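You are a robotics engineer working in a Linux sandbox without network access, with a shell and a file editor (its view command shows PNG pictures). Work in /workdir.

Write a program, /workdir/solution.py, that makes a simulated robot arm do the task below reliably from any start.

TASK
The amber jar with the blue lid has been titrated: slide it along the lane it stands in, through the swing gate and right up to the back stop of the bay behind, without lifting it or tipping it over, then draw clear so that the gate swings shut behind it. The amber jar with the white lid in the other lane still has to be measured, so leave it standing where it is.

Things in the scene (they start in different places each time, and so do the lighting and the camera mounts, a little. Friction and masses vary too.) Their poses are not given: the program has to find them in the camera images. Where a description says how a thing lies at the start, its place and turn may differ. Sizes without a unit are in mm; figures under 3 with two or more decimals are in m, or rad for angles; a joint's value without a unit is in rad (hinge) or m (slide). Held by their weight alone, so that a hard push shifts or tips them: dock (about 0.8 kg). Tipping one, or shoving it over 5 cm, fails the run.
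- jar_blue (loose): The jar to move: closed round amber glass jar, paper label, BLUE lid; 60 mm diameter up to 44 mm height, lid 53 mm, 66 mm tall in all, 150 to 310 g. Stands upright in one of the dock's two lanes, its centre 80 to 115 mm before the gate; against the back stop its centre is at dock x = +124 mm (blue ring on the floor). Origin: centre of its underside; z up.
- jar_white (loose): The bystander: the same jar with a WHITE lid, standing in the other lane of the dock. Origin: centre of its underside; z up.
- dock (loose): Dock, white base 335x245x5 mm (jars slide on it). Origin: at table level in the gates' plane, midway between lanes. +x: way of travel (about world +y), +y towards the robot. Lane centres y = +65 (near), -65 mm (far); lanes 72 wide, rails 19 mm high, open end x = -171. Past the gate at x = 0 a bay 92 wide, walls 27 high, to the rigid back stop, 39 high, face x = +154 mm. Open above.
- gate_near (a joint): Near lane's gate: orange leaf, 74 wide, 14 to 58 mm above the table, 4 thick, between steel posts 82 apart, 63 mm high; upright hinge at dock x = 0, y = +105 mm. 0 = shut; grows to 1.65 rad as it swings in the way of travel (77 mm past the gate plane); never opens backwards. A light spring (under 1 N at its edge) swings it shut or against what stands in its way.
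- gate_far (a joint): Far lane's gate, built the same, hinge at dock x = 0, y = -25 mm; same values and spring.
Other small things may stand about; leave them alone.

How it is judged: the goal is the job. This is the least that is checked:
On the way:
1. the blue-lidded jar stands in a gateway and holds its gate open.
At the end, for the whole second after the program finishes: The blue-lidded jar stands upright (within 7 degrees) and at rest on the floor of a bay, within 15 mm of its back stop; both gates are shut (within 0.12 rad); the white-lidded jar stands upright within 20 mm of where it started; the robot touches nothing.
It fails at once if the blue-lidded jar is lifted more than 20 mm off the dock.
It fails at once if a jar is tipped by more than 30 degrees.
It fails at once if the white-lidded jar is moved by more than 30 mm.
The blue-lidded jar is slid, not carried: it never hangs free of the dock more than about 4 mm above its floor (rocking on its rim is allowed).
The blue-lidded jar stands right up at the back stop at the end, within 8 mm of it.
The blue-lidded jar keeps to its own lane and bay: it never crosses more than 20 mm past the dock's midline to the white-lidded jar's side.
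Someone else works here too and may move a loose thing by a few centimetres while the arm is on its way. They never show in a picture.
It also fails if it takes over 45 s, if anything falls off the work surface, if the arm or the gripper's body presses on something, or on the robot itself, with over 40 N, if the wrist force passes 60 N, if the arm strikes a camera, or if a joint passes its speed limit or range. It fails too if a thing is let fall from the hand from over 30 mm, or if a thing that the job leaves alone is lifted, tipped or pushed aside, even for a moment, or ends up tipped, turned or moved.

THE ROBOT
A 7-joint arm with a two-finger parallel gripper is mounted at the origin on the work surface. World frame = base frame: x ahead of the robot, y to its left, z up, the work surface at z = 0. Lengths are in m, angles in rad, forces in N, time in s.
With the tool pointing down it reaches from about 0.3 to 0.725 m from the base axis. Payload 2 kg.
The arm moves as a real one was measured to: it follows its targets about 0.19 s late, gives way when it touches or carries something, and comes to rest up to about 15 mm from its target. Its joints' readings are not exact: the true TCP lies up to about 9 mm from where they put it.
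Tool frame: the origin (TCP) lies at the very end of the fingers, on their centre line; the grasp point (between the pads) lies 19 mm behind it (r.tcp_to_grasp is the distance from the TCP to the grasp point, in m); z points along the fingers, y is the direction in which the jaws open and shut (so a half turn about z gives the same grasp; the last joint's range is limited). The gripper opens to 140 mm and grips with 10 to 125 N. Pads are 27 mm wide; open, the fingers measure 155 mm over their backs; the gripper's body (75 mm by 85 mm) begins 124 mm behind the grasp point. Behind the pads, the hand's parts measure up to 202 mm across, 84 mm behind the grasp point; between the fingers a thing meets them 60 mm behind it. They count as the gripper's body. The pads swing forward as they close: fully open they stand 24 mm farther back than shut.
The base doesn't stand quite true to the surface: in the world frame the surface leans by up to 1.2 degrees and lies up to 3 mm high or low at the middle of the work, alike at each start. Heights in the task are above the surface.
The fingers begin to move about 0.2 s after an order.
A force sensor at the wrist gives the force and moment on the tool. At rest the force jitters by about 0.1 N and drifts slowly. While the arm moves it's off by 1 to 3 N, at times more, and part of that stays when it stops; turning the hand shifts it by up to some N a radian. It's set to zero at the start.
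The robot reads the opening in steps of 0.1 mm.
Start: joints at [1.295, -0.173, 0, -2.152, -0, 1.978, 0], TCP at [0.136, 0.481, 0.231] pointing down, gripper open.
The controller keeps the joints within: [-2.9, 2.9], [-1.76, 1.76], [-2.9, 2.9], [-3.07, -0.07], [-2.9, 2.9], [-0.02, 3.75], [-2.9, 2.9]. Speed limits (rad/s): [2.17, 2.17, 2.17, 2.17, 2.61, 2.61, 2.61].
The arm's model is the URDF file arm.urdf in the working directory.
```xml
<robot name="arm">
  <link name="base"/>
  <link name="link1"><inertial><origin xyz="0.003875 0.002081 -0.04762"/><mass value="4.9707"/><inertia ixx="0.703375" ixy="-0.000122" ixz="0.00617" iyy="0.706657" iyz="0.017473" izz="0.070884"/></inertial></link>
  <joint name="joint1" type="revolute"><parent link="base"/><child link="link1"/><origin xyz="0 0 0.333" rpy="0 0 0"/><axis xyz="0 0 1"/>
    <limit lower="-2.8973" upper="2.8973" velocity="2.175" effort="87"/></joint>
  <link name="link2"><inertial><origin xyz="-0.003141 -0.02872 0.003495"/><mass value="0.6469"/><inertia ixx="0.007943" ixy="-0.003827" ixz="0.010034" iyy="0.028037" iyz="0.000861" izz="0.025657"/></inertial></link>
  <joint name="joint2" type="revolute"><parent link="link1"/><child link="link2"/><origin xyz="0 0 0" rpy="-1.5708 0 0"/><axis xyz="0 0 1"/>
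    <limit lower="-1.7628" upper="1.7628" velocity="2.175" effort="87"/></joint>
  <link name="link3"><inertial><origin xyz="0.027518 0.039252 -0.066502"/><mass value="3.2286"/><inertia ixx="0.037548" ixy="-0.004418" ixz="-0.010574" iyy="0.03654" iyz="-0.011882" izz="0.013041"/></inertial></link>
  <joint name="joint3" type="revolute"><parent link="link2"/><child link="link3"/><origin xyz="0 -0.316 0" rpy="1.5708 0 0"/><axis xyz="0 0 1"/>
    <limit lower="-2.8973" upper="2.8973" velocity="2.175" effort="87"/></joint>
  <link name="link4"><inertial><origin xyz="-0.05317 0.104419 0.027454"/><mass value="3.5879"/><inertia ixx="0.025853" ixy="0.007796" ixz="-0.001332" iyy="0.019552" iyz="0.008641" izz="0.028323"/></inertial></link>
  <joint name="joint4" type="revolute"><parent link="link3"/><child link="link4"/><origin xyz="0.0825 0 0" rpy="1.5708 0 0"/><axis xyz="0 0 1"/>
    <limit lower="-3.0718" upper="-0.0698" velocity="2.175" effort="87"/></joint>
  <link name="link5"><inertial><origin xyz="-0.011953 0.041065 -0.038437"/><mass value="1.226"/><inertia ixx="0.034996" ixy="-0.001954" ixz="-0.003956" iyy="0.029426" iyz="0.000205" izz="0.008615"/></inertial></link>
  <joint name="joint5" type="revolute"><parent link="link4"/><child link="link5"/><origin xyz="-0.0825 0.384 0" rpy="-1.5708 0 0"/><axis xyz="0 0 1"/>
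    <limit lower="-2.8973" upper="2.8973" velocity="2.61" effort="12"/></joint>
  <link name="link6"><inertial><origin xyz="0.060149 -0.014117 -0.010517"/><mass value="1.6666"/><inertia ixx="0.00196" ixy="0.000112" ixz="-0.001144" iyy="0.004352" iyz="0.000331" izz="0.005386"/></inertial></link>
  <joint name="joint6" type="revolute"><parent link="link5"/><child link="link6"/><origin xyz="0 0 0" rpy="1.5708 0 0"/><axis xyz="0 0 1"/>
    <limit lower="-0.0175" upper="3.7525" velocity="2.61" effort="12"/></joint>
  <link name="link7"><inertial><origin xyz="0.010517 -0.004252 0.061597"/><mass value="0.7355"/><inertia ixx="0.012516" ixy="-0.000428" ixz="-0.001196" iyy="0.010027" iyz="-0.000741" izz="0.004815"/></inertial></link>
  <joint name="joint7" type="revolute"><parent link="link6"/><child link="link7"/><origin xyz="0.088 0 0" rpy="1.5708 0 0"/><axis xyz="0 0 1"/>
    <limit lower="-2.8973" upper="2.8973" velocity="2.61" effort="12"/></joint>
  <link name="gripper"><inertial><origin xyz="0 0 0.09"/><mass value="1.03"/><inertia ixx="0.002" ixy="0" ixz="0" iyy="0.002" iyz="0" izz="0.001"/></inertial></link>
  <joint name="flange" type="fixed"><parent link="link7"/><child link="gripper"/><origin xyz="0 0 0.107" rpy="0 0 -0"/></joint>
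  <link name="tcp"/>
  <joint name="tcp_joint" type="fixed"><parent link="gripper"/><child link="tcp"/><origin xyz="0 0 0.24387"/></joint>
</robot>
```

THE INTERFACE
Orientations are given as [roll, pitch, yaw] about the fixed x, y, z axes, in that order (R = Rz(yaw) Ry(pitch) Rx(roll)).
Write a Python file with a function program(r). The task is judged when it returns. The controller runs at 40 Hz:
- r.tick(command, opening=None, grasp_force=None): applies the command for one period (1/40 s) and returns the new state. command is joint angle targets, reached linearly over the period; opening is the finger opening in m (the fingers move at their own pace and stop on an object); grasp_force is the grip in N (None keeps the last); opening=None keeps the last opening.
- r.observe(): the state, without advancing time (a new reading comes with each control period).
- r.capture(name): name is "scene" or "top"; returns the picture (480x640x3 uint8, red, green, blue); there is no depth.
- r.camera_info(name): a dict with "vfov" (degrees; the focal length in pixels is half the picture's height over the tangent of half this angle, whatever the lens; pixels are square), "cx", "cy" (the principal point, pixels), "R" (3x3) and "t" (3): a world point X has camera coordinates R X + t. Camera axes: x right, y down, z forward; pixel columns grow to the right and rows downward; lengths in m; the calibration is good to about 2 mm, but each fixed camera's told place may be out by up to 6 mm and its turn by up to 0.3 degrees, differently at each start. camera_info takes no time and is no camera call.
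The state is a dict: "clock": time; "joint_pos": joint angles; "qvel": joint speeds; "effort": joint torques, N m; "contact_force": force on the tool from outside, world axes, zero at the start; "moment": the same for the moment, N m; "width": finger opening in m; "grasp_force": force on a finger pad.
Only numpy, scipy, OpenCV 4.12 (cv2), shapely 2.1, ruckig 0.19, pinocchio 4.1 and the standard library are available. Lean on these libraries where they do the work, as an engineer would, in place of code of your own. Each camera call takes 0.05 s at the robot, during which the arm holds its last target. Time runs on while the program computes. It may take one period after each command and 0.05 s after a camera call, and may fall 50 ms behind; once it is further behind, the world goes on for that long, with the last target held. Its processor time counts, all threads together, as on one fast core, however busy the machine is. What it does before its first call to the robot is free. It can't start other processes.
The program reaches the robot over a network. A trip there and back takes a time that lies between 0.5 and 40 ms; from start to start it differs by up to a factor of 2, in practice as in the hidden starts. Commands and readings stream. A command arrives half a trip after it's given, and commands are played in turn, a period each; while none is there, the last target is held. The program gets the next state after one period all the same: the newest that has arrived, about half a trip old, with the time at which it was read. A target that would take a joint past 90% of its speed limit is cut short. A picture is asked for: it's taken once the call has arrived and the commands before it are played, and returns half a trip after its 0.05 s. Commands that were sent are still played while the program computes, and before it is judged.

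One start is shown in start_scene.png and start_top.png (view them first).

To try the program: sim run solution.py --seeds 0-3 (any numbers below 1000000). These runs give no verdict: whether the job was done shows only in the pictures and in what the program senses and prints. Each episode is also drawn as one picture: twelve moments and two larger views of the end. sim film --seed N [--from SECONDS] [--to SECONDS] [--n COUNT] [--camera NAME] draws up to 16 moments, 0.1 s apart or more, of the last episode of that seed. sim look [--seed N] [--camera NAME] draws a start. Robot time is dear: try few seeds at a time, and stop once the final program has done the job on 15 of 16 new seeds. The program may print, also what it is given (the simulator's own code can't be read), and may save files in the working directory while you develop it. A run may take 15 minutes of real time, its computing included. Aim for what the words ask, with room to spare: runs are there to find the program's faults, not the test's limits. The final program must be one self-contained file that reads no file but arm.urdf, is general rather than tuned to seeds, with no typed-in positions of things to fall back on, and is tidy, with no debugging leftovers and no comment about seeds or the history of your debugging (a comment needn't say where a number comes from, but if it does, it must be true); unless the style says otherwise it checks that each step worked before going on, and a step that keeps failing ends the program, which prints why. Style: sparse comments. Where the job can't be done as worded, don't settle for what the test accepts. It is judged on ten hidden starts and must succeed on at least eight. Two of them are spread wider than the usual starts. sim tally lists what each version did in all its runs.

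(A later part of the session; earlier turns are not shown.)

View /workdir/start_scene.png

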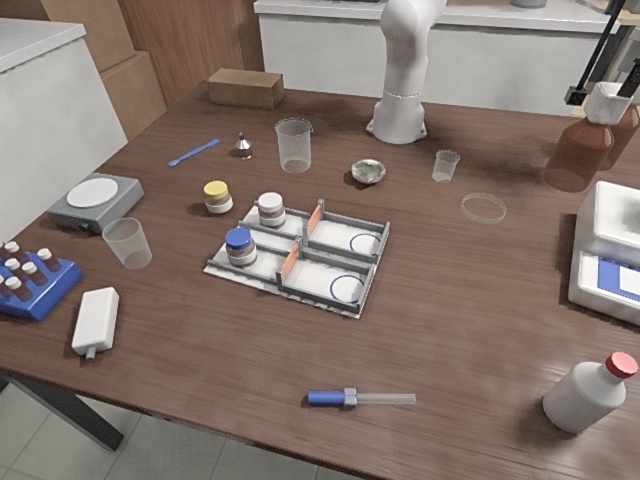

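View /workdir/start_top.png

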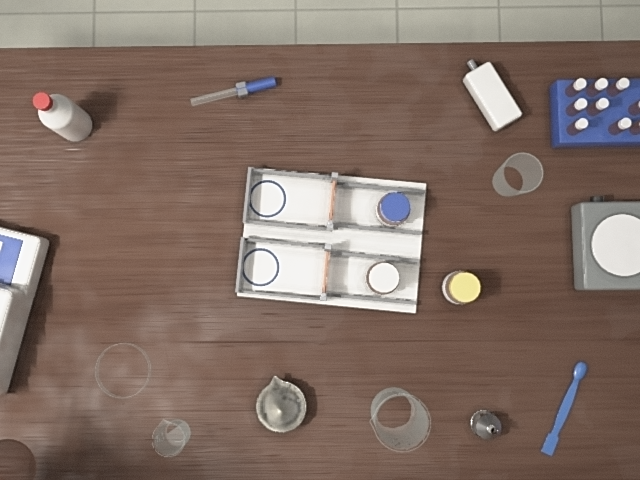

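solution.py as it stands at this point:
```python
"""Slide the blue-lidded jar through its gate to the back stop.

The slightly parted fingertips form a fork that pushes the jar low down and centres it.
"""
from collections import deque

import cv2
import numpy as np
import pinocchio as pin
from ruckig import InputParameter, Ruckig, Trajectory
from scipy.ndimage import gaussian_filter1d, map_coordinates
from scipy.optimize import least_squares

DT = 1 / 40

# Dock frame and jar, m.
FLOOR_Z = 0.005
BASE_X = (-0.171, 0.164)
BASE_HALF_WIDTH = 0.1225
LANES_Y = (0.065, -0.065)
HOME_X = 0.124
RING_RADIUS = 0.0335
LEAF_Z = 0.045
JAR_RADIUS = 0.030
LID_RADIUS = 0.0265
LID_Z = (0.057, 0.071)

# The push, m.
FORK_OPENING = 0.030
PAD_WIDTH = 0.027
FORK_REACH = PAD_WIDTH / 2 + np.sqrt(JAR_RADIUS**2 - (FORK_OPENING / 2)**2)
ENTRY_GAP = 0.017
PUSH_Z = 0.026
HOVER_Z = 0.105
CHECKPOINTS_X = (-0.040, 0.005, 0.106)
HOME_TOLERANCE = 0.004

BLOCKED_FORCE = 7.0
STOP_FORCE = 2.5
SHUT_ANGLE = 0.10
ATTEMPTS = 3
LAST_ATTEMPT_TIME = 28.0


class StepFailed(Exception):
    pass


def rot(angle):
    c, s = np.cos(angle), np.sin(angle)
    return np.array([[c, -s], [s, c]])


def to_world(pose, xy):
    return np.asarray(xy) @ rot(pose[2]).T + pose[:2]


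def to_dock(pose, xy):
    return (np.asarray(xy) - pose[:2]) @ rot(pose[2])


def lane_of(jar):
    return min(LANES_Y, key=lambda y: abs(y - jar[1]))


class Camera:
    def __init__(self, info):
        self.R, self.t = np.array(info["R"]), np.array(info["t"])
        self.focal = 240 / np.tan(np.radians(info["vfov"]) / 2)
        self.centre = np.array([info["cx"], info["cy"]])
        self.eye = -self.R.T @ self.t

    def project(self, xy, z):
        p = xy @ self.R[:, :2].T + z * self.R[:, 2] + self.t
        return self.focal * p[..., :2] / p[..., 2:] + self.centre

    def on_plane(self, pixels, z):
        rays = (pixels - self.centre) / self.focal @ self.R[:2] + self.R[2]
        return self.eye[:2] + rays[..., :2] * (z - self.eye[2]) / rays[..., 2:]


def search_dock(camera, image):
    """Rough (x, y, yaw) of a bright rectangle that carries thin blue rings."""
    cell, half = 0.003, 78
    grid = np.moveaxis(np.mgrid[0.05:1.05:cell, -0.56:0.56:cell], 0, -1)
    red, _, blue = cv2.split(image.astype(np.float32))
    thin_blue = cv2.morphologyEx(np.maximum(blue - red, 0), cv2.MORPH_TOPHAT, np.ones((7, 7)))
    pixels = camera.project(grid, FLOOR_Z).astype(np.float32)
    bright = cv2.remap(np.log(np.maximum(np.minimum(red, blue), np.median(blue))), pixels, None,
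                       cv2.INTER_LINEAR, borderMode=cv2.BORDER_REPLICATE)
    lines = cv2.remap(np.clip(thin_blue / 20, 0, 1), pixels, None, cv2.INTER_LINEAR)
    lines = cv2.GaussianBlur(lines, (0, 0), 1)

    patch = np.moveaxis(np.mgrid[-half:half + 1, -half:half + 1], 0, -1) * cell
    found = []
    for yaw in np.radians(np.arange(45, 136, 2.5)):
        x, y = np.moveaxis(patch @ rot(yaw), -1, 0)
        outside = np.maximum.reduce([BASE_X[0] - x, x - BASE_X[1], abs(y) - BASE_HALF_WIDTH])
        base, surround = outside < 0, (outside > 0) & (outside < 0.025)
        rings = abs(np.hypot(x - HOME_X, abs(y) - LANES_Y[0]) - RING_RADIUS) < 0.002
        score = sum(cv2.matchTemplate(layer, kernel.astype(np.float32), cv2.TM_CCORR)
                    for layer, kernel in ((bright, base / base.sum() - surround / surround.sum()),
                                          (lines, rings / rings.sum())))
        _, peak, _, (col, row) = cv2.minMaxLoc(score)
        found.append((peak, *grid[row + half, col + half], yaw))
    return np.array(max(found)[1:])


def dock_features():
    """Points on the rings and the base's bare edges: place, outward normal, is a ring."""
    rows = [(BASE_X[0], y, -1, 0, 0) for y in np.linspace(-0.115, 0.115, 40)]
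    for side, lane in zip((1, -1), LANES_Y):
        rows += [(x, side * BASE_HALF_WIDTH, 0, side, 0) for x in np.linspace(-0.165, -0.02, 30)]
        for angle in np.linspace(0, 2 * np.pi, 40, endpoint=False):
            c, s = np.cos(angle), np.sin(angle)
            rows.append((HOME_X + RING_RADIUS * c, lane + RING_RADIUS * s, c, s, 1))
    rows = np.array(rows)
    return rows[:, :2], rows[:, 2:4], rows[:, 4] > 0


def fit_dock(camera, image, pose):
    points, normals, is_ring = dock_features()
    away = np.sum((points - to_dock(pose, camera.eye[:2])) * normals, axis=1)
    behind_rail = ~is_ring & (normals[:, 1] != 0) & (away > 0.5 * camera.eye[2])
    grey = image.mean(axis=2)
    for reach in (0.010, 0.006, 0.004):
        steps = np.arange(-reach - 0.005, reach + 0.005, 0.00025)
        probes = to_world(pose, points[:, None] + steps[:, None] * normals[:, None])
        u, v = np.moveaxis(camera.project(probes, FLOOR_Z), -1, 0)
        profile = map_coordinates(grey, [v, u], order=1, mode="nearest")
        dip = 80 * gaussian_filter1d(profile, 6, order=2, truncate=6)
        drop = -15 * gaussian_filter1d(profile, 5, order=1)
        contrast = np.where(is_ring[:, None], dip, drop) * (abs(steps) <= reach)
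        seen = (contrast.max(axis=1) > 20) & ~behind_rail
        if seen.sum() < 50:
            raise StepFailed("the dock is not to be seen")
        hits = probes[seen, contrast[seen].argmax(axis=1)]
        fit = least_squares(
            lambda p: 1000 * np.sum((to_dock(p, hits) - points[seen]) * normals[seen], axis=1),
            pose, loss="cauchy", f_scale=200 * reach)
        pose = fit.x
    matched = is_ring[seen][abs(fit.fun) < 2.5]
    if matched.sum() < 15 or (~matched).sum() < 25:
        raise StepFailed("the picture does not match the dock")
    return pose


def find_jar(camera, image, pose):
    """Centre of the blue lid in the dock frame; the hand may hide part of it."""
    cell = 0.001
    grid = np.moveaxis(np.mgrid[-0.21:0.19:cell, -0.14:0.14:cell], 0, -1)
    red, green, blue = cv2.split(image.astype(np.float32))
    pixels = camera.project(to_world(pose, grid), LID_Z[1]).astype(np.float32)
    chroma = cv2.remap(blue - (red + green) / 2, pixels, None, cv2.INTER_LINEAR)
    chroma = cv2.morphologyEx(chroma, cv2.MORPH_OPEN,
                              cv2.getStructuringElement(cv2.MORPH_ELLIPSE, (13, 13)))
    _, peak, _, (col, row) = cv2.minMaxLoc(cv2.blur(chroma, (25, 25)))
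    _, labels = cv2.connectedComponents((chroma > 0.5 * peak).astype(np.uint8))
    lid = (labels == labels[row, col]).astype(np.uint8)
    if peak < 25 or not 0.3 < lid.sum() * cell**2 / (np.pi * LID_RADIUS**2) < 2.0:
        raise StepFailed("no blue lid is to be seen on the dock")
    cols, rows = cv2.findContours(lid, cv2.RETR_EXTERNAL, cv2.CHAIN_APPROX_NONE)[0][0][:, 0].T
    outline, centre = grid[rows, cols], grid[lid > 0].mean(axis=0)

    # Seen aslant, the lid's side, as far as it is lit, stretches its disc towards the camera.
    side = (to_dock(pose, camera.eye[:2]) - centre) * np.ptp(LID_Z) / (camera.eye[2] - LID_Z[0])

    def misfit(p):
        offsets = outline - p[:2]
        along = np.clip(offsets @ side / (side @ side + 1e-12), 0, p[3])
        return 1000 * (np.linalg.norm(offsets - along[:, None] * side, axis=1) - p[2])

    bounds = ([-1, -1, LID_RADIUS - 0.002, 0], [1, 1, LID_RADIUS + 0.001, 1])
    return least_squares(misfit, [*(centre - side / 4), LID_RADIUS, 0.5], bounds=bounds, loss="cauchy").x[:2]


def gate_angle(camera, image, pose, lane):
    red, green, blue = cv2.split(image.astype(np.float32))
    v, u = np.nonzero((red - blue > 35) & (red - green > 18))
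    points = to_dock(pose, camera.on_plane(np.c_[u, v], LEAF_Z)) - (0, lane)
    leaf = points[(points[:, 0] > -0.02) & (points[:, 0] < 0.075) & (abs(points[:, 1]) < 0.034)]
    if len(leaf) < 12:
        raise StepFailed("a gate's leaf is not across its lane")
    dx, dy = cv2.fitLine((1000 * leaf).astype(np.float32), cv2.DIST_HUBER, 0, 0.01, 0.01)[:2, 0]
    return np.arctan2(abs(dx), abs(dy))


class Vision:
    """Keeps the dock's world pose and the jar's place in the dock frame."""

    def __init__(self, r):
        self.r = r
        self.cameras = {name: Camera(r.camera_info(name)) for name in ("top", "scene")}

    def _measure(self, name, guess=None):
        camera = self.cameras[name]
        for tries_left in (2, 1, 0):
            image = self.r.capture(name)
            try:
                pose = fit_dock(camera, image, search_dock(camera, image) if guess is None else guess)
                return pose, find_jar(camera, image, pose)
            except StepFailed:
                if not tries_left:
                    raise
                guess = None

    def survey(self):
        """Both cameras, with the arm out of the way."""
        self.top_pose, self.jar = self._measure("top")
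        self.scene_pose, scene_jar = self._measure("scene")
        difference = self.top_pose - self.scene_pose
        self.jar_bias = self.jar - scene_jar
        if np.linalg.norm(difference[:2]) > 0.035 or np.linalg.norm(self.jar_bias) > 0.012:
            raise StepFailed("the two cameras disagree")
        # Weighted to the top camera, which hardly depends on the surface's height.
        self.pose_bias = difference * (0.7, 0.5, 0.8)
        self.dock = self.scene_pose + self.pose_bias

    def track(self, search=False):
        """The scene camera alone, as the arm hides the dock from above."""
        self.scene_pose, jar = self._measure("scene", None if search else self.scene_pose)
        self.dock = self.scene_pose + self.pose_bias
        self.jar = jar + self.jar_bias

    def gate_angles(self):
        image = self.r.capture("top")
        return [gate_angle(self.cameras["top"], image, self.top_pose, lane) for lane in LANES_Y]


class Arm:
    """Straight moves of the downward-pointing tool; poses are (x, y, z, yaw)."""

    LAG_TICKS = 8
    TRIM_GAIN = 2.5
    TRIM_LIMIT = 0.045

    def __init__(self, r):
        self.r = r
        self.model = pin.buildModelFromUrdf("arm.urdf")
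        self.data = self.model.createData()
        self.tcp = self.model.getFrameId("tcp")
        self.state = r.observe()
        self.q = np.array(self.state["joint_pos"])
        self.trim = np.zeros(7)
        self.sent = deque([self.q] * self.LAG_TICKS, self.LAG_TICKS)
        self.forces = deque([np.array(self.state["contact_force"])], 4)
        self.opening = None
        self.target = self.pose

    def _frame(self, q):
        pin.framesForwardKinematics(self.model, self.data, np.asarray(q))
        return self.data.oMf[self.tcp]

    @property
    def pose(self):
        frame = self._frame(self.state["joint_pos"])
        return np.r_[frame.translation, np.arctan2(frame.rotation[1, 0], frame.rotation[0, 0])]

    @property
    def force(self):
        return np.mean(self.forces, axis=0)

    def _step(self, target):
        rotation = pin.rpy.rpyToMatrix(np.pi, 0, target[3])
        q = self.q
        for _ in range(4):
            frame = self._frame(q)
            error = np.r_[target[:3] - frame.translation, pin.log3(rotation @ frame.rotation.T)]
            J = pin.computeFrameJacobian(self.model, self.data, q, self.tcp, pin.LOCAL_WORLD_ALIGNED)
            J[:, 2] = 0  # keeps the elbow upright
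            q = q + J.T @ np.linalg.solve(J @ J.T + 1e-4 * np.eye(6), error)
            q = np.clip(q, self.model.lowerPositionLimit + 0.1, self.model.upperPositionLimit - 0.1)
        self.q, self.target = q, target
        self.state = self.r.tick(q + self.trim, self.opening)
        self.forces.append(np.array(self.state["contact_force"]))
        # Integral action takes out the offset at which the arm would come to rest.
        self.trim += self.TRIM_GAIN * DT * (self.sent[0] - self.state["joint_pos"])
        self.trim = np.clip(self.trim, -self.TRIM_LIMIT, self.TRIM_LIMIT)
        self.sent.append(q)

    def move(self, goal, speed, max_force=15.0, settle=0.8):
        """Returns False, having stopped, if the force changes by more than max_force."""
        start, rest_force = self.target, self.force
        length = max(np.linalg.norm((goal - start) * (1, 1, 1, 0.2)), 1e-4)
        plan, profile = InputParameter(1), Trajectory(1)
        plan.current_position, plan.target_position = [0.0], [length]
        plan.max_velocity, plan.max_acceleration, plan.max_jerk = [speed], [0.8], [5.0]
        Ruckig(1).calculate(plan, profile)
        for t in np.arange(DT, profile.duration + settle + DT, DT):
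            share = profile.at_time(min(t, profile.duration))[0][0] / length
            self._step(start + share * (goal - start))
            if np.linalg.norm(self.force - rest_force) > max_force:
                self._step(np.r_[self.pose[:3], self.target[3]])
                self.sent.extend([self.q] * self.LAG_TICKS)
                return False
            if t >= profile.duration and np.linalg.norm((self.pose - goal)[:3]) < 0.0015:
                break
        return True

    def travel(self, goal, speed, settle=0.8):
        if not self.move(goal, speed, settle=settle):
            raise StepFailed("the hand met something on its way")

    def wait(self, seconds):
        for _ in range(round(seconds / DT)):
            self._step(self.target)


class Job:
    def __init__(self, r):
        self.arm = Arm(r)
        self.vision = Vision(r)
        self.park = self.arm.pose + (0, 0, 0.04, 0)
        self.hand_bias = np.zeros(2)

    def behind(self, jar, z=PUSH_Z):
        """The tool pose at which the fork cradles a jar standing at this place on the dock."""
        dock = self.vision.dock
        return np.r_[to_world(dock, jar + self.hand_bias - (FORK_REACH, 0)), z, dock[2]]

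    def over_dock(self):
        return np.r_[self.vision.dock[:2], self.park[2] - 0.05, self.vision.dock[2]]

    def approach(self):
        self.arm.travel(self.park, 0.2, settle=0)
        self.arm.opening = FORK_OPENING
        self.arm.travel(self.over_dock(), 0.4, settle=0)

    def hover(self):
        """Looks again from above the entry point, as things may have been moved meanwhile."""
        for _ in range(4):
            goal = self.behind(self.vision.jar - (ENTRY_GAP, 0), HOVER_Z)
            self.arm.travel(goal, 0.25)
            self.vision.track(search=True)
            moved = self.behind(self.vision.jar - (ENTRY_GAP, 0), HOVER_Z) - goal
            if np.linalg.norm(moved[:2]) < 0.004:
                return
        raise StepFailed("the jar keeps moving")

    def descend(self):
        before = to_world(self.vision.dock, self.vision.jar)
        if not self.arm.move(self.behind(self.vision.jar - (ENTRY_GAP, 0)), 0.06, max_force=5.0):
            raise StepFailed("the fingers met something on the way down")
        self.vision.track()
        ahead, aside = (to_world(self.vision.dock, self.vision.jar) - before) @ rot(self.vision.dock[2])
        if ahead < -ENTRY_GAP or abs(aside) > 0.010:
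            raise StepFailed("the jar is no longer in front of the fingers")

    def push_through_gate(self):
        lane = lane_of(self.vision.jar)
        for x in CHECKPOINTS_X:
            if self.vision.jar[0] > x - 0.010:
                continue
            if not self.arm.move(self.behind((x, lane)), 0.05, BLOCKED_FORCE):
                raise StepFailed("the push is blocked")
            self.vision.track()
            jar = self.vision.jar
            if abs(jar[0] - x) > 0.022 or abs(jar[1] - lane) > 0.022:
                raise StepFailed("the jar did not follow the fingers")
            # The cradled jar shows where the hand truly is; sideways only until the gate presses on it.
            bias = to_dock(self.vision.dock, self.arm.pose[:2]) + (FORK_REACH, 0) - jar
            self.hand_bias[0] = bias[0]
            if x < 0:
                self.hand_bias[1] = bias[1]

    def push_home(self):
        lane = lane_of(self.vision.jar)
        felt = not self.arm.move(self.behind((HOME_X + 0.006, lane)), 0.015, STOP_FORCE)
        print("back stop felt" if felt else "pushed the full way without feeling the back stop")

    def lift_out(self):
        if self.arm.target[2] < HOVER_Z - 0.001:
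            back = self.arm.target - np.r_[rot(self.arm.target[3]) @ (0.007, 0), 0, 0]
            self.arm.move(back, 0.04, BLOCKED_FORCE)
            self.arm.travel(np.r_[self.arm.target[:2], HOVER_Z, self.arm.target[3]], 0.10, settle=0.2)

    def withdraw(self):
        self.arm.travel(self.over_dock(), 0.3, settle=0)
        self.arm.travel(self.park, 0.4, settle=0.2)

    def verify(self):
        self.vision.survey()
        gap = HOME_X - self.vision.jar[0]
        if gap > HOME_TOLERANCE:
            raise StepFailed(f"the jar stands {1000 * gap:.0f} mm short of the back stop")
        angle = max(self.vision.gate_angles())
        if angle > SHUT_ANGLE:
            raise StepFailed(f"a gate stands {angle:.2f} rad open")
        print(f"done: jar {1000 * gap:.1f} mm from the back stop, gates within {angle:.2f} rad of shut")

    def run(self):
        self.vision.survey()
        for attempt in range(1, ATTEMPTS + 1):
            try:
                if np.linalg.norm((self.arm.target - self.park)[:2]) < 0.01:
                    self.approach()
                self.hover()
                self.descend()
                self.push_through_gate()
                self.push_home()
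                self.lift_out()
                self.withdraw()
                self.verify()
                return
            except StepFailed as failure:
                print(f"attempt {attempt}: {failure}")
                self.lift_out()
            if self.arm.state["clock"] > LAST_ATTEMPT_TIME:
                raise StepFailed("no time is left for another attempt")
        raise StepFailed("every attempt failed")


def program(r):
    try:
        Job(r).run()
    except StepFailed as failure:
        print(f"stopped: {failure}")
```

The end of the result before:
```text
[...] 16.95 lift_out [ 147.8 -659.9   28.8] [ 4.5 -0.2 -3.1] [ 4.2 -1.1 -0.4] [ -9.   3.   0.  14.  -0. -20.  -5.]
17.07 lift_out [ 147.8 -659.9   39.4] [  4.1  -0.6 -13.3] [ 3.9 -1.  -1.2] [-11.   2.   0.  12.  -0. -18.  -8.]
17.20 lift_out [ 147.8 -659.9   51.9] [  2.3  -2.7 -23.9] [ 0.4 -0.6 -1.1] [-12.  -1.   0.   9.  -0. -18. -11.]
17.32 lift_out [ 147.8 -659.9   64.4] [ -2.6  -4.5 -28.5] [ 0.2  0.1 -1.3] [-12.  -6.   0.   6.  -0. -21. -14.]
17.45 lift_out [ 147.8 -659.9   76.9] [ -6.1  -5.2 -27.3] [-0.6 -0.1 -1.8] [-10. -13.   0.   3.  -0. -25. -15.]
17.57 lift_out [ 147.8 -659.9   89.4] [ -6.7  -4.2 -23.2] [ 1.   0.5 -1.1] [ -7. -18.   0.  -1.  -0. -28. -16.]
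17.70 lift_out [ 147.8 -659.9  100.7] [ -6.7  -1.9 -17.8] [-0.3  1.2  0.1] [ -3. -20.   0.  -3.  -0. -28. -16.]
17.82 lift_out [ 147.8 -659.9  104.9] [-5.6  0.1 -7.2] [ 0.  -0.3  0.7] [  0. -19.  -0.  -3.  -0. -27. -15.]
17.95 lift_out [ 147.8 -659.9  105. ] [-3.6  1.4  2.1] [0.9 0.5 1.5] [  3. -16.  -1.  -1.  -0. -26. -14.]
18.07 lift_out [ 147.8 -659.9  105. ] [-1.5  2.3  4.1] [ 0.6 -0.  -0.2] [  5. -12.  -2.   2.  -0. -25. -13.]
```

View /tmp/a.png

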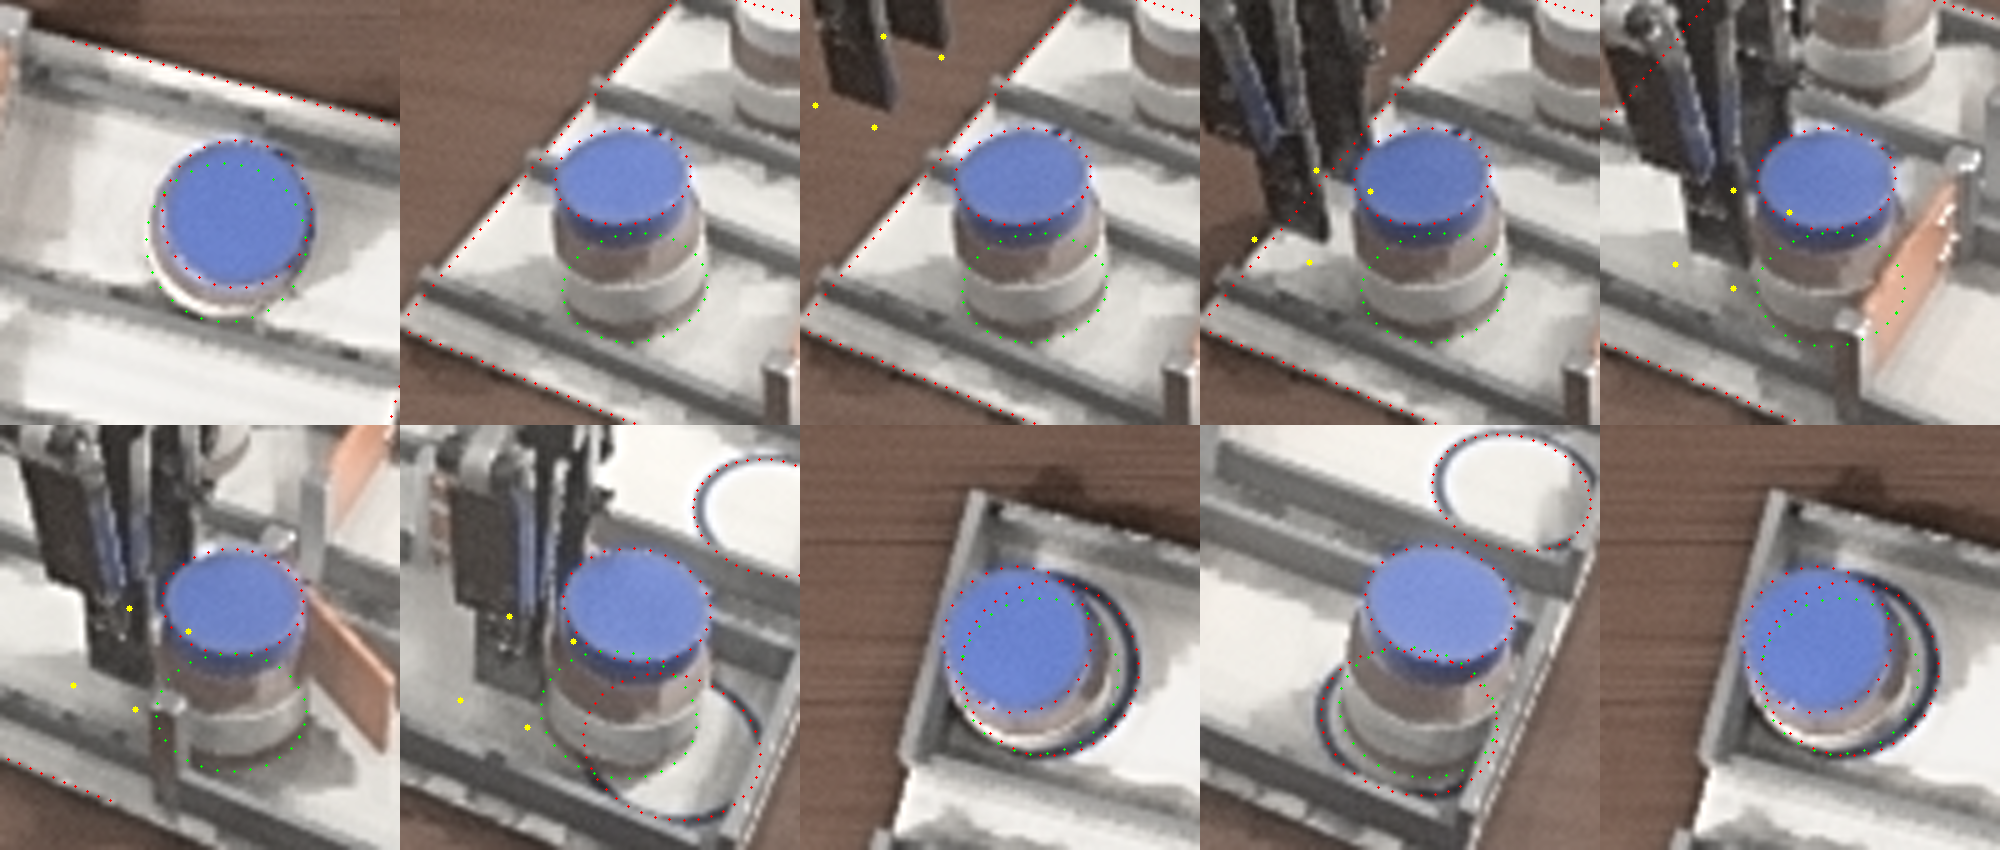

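```bash
cd /workdir; rm data/run_*; python3 - <<'E'
s=open('solution.py').read()
def rp(a,b):
    global s
    assert a in s,a
    s=s.replace(a,b)
rp("FORK_OPENING = 0.030","FORK_OPENING = 0.038")
rp("ENTRY_GAP = 0.017","ENTRY_GAP = 0.024")
rp("(-0.040, 0.005, 0.106)","(-0.060, -0.038, 0.005, 0.095)")
rp("STOP_FORCE = 2.5","STOP_FORCE = 1.8")
rp("""        self.trim += self.TRIM_GAIN * DT *""","""        gain = self.TRIM_GAIN / (1 + (np.abs(q - self.sent[0]).max() / 0.06)**4)
        self.trim += gain * DT *""")
rp("# Integral action takes out the offset at which the arm would come to rest.","# Integral action, faded out at speed, takes out the arm's resting offset.")
rp("max_force=15.0, settle=0.8):","max_force=15.0, settle=0.8, head_on=False):")
rp("""            if np.linalg.norm(self.force - rest_force) > max_force:
""","""            change = self.force - rest_force
            load = change @ (start - goal)[:3] / length if head_on else np.linalg.norm(change)
            if load > max_force:
""")
rp('''if the force changes by more than max_force."""''','''if the force (or only its head-on part) grows by max_force."""''')
a=s.index("    def push_home");b=s.index("    def withdraw")
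s=s[:a]+'''    def push_home(self):
        lane = lane_of(self.vision.jar)
        # The jar is set sliding first, so that its friction is not taken for the stop.
        if self.vision.jar[0] < HOME_X - 0.016:
            if not self.arm.move(self.behind((HOME_X - 0.012, lane)), 0.02, BLOCKED_FORCE, settle=0):
                raise StepFailed("the push is blocked in the bay")
        felt = not self.arm.move(self.behind((HOME_X + 0.012, lane)), 0.012, STOP_FORCE, head_on=True)
        print("back stop felt" if felt else "pushed the full way without feeling the back stop")

    def lift_out(self):
        """Almost straight up: the leaf's tip rests just behind the fingers and would catch them."""
        *xy, z, yaw = self.arm.target
        if z < HOVER_Z - 0.001:
            xy = xy - rot(yaw) @ (0.002, 0)
            self.arm.travel(np.r_[xy, z, yaw], 0.02, settle=0.2)
            self.arm.travel(np.r_[xy, HOVER_Z, yaw], 0.06, settle=0.2)

'''+s[b:]
rp("self.arm.travel(goal, 0.25)","self.arm.travel(goal, 0.2, settle=1.2)")
open('solution.py','w').write(s)
E
cat solution.py hooks.py > dev.py; sim run dev.py --seeds 4-7
```

```text
seed 4: ran (22.24 s, 1.66 s of it while the program computed)
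  peaks (forces smoothed over 0.04 s; joint_speed as a share of its limit): {'wrist_N': 2.54, 'joint_speed': 0.44}
  printed:
    0.0 run survey dock [ 571.   -39.5 1359.6] jar [-55.7 -62.7] cradle [454.  534.3] z230.7 F [0. 0. 0.] diff [  0.8   3.1 -24.4] [11.7  2.1]
    6.0 hover track dock [ 571.   -39.2 1358.8] jar [-47.  -60.5] cradle [-78.5 -66.3] z105.4 F [ 0.1  0.1 -0. ]
    7.0 hover track dock [ 571.   -39.1 1359. ] jar [-46.9 -60.5] cradle [-72.1 -61.1] z104.2 F [0.7 0.1 0.1]
    attempt 1: no blue lid is to be seen on the dock
    12.8 hover track dock [ 571.   -39.2 1358.6] jar [-46.8 -60.4] cradle [-72.2 -59.9] z105.4 F [ 0.5  0.1 -0.1]
    14.7 descend track dock [ 571.   -39.  1359.1] jar [-47.6 -60.1] cradle [-70.9 -60.1] z26.8 F [ 0.1  0.3 -0.2]
    attempt 2: no blue lid is to be seen on the dock
    attempt 3: the picture does not match the dock
    stopped: every attempt failed
    data/run_1144089.pkl
seed 5: ran (26.22 s, 0.72 s of it while the program computed)
  peaks (forces smoothed over 0.04 s; joint_speed as a share of its limit): {'wrist_N': 3.18, 'joint_speed': 0.42}
  printed:
    0.0 run survey dock [ 579.    33.  1462.3] jar [-97.2  67.5] cradle [433.7 488.9] z230.7 F [0. 0. 0.] diff [  2.6   3.1 -23.6] [-1.1 -1.8]
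    6.0 hover track dock [ 578.9   32.9 1462.6] jar [-97.   67.2] cradle [-120.1   69.2] z107.4 F [ 0.1 -0.3  0.1]
    7.8 descend track dock [ 579.    33.2 1460.7] jar [-97.5  67. ] cradle [-122.3   67.5] z27.0 F [ 0.  -0.1 -0.4]
    9.7 push_through_gate track dock [ 578.9   32.9 1462.2] jar [-57.6  70.1] cradle [-59.2  64.2] z24.9 F [ 0.6 -0.4  0.1]
    11.2 push_through_gate track dock [ 578.9   32.9 1461.9] jar [-36.1  67.8] cradle [-38.   58.9] z29.1 F [-0.1 -0.3 -0. ]
    13.2 push_through_gate track dock [ 579.    33.  1462.1] jar [ 3.8 62.4] cradle [ 3.8 54.7] z26.2 F [ 0.8 -1.2  0.8]
    15.3 push_through_gate track dock [ 579.3   32.7 1465. ] jar [96.8 61.8] cradle [94.1 56.4] z25.6 F [ 0.5 -1.1 -0. ]
    pushed the full way without feeling the back stop
    18.7 push_home push_home dock [ 579.3   32.7 1465. ] jar [96.8 61.8] cradle [131.9  55.8] z26.0 F [ 0.5 -2.9  0.1]
    24.4 verify survey dock [ 578.1   38.6 1448.7] jar [124.   63.8] cradle [421.5 492.9] z268.7 F [-0.3  0.4 -0.3] diff [  2.7   3.1 -24.1] [-2.3 -0.7]
    done: jar 0.0 mm from the back stop, gates within 0.00 rad of shut
    data/run_1157083.pkl
seed 6: ran (16.86 s, 1.53 s of it while the program computed)
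  peaks (forces smoothed over 0.04 s; joint_speed as a share of its limit): {'wrist_N': 1.77, 'joint_speed': 0.41}
  printed:
    0.0 run survey dock [ 648.8   50.4 1512. ] jar [-81.5  66. ] cradle [436.  537.2] z230.7 F [0. 0. 0.] diff [  2.9   0.9 -17.3] [0.9 1.2]
    6.0 hover track dock [ 648.9   50.3 1512.8] jar [-80.9  65.8] cradle [-104.4   69.1] z107.4 F [-0.3  0.2 -0.1]
    7.9 descend track dock [ 648.9   50.4 1512.2] jar [-81.   65.4] cradle [-105.8   66.3] z26.6 F [-0.4  0.1  0.1]
    attempt 1: no blue lid is to be seen on the dock
    attempt 2: no blue lid is to be seen on the dock
    attempt 3: no blue lid is to be seen on the dock
    stopped: every attempt failed
    data/run_1108846.pkl
seed 7: ran (25.17 s, 0.77 s of it while the program computed)
  peaks (forces smoothed over 0.04 s; joint_speed as a share of its limit): {'wrist_N': 3.15, 'joint_speed': 0.41}
  printed:
    0.0 run survey dock [ 599.6  104.4 1438.3] jar [-87.5 -64.7] cradle [348.3 509.2] z230.7 F [0. 0. 0.] diff [  8.6  -4.7 -17.7] [ 1.5 -2.3]
    5.9 hover track dock [ 599.6  105.2 1436.5] jar [-88.1 -64.9] cradle [-110.8  -65.6] z105.9 F [-0.2  0.2  0.2]
    7.8 descend track dock [ 599.6  105.4 1436.5] jar [-88.3 -65.1] cradle [-112.5  -64.2] z26.6 F [ 0.2  0.2 -0.6]
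    9.9 push_through_gate track dock [ 599.6  104.4 1438.4] jar [-52.9 -58.8] cradle [-59.3 -67.5] z25.0 F [-0.2  0.1  0.2]
    10.7 push_through_gate track dock [ 599.6  104.5 1438.4] jar [-40.2 -62.8] cradle [-44.6 -72.7] z26.4 F [-0.3 -0.   1. ]
    12.7 push_through_gate track dock [ 599.6  104.5 1438.4] jar [  4.8 -67.1] cradle [  0.7 -76.5] z26.5 F [ 0.9 -1.3  0.8]
    14.9 push_through_gate track dock [ 599.6  104.2 1437.4] jar [ 96.3 -64.7] cradle [ 90.8 -73.8] z25.0 F [ 0.3 -0.8  1. ]
    back stop felt
    17.8 push_home push_home dock [ 599.6  104.2 1437.4] jar [ 96.3 -64.7] cradle [123.5 -74.6] z26.1 F [-0.  -2.9  0. ]
    23.4 verify survey dock [ 599.5  103.7 1438.7] jar [123.3 -67. ] cradle [343.3 508.6] z265.3 F [-0.7 -0.  -0.6] diff [  8.2  -5.8 -15.6] [ 0.8 -0.8]
    done: jar 0.7 mm from the back stop, gates within 0.00 rad of shut
    data/run_1122834.pkl
seed 4 drawn, picture: /workdir/pics/film_7_4.png
seed 5 drawn, picture: /workdir/pics/film_7_5.png
seed 6 drawn, picture: /workdir/pics/film_7_6.png
seed 7 drawn, picture: /workdir/pics/film_7_7.png
4 run
```

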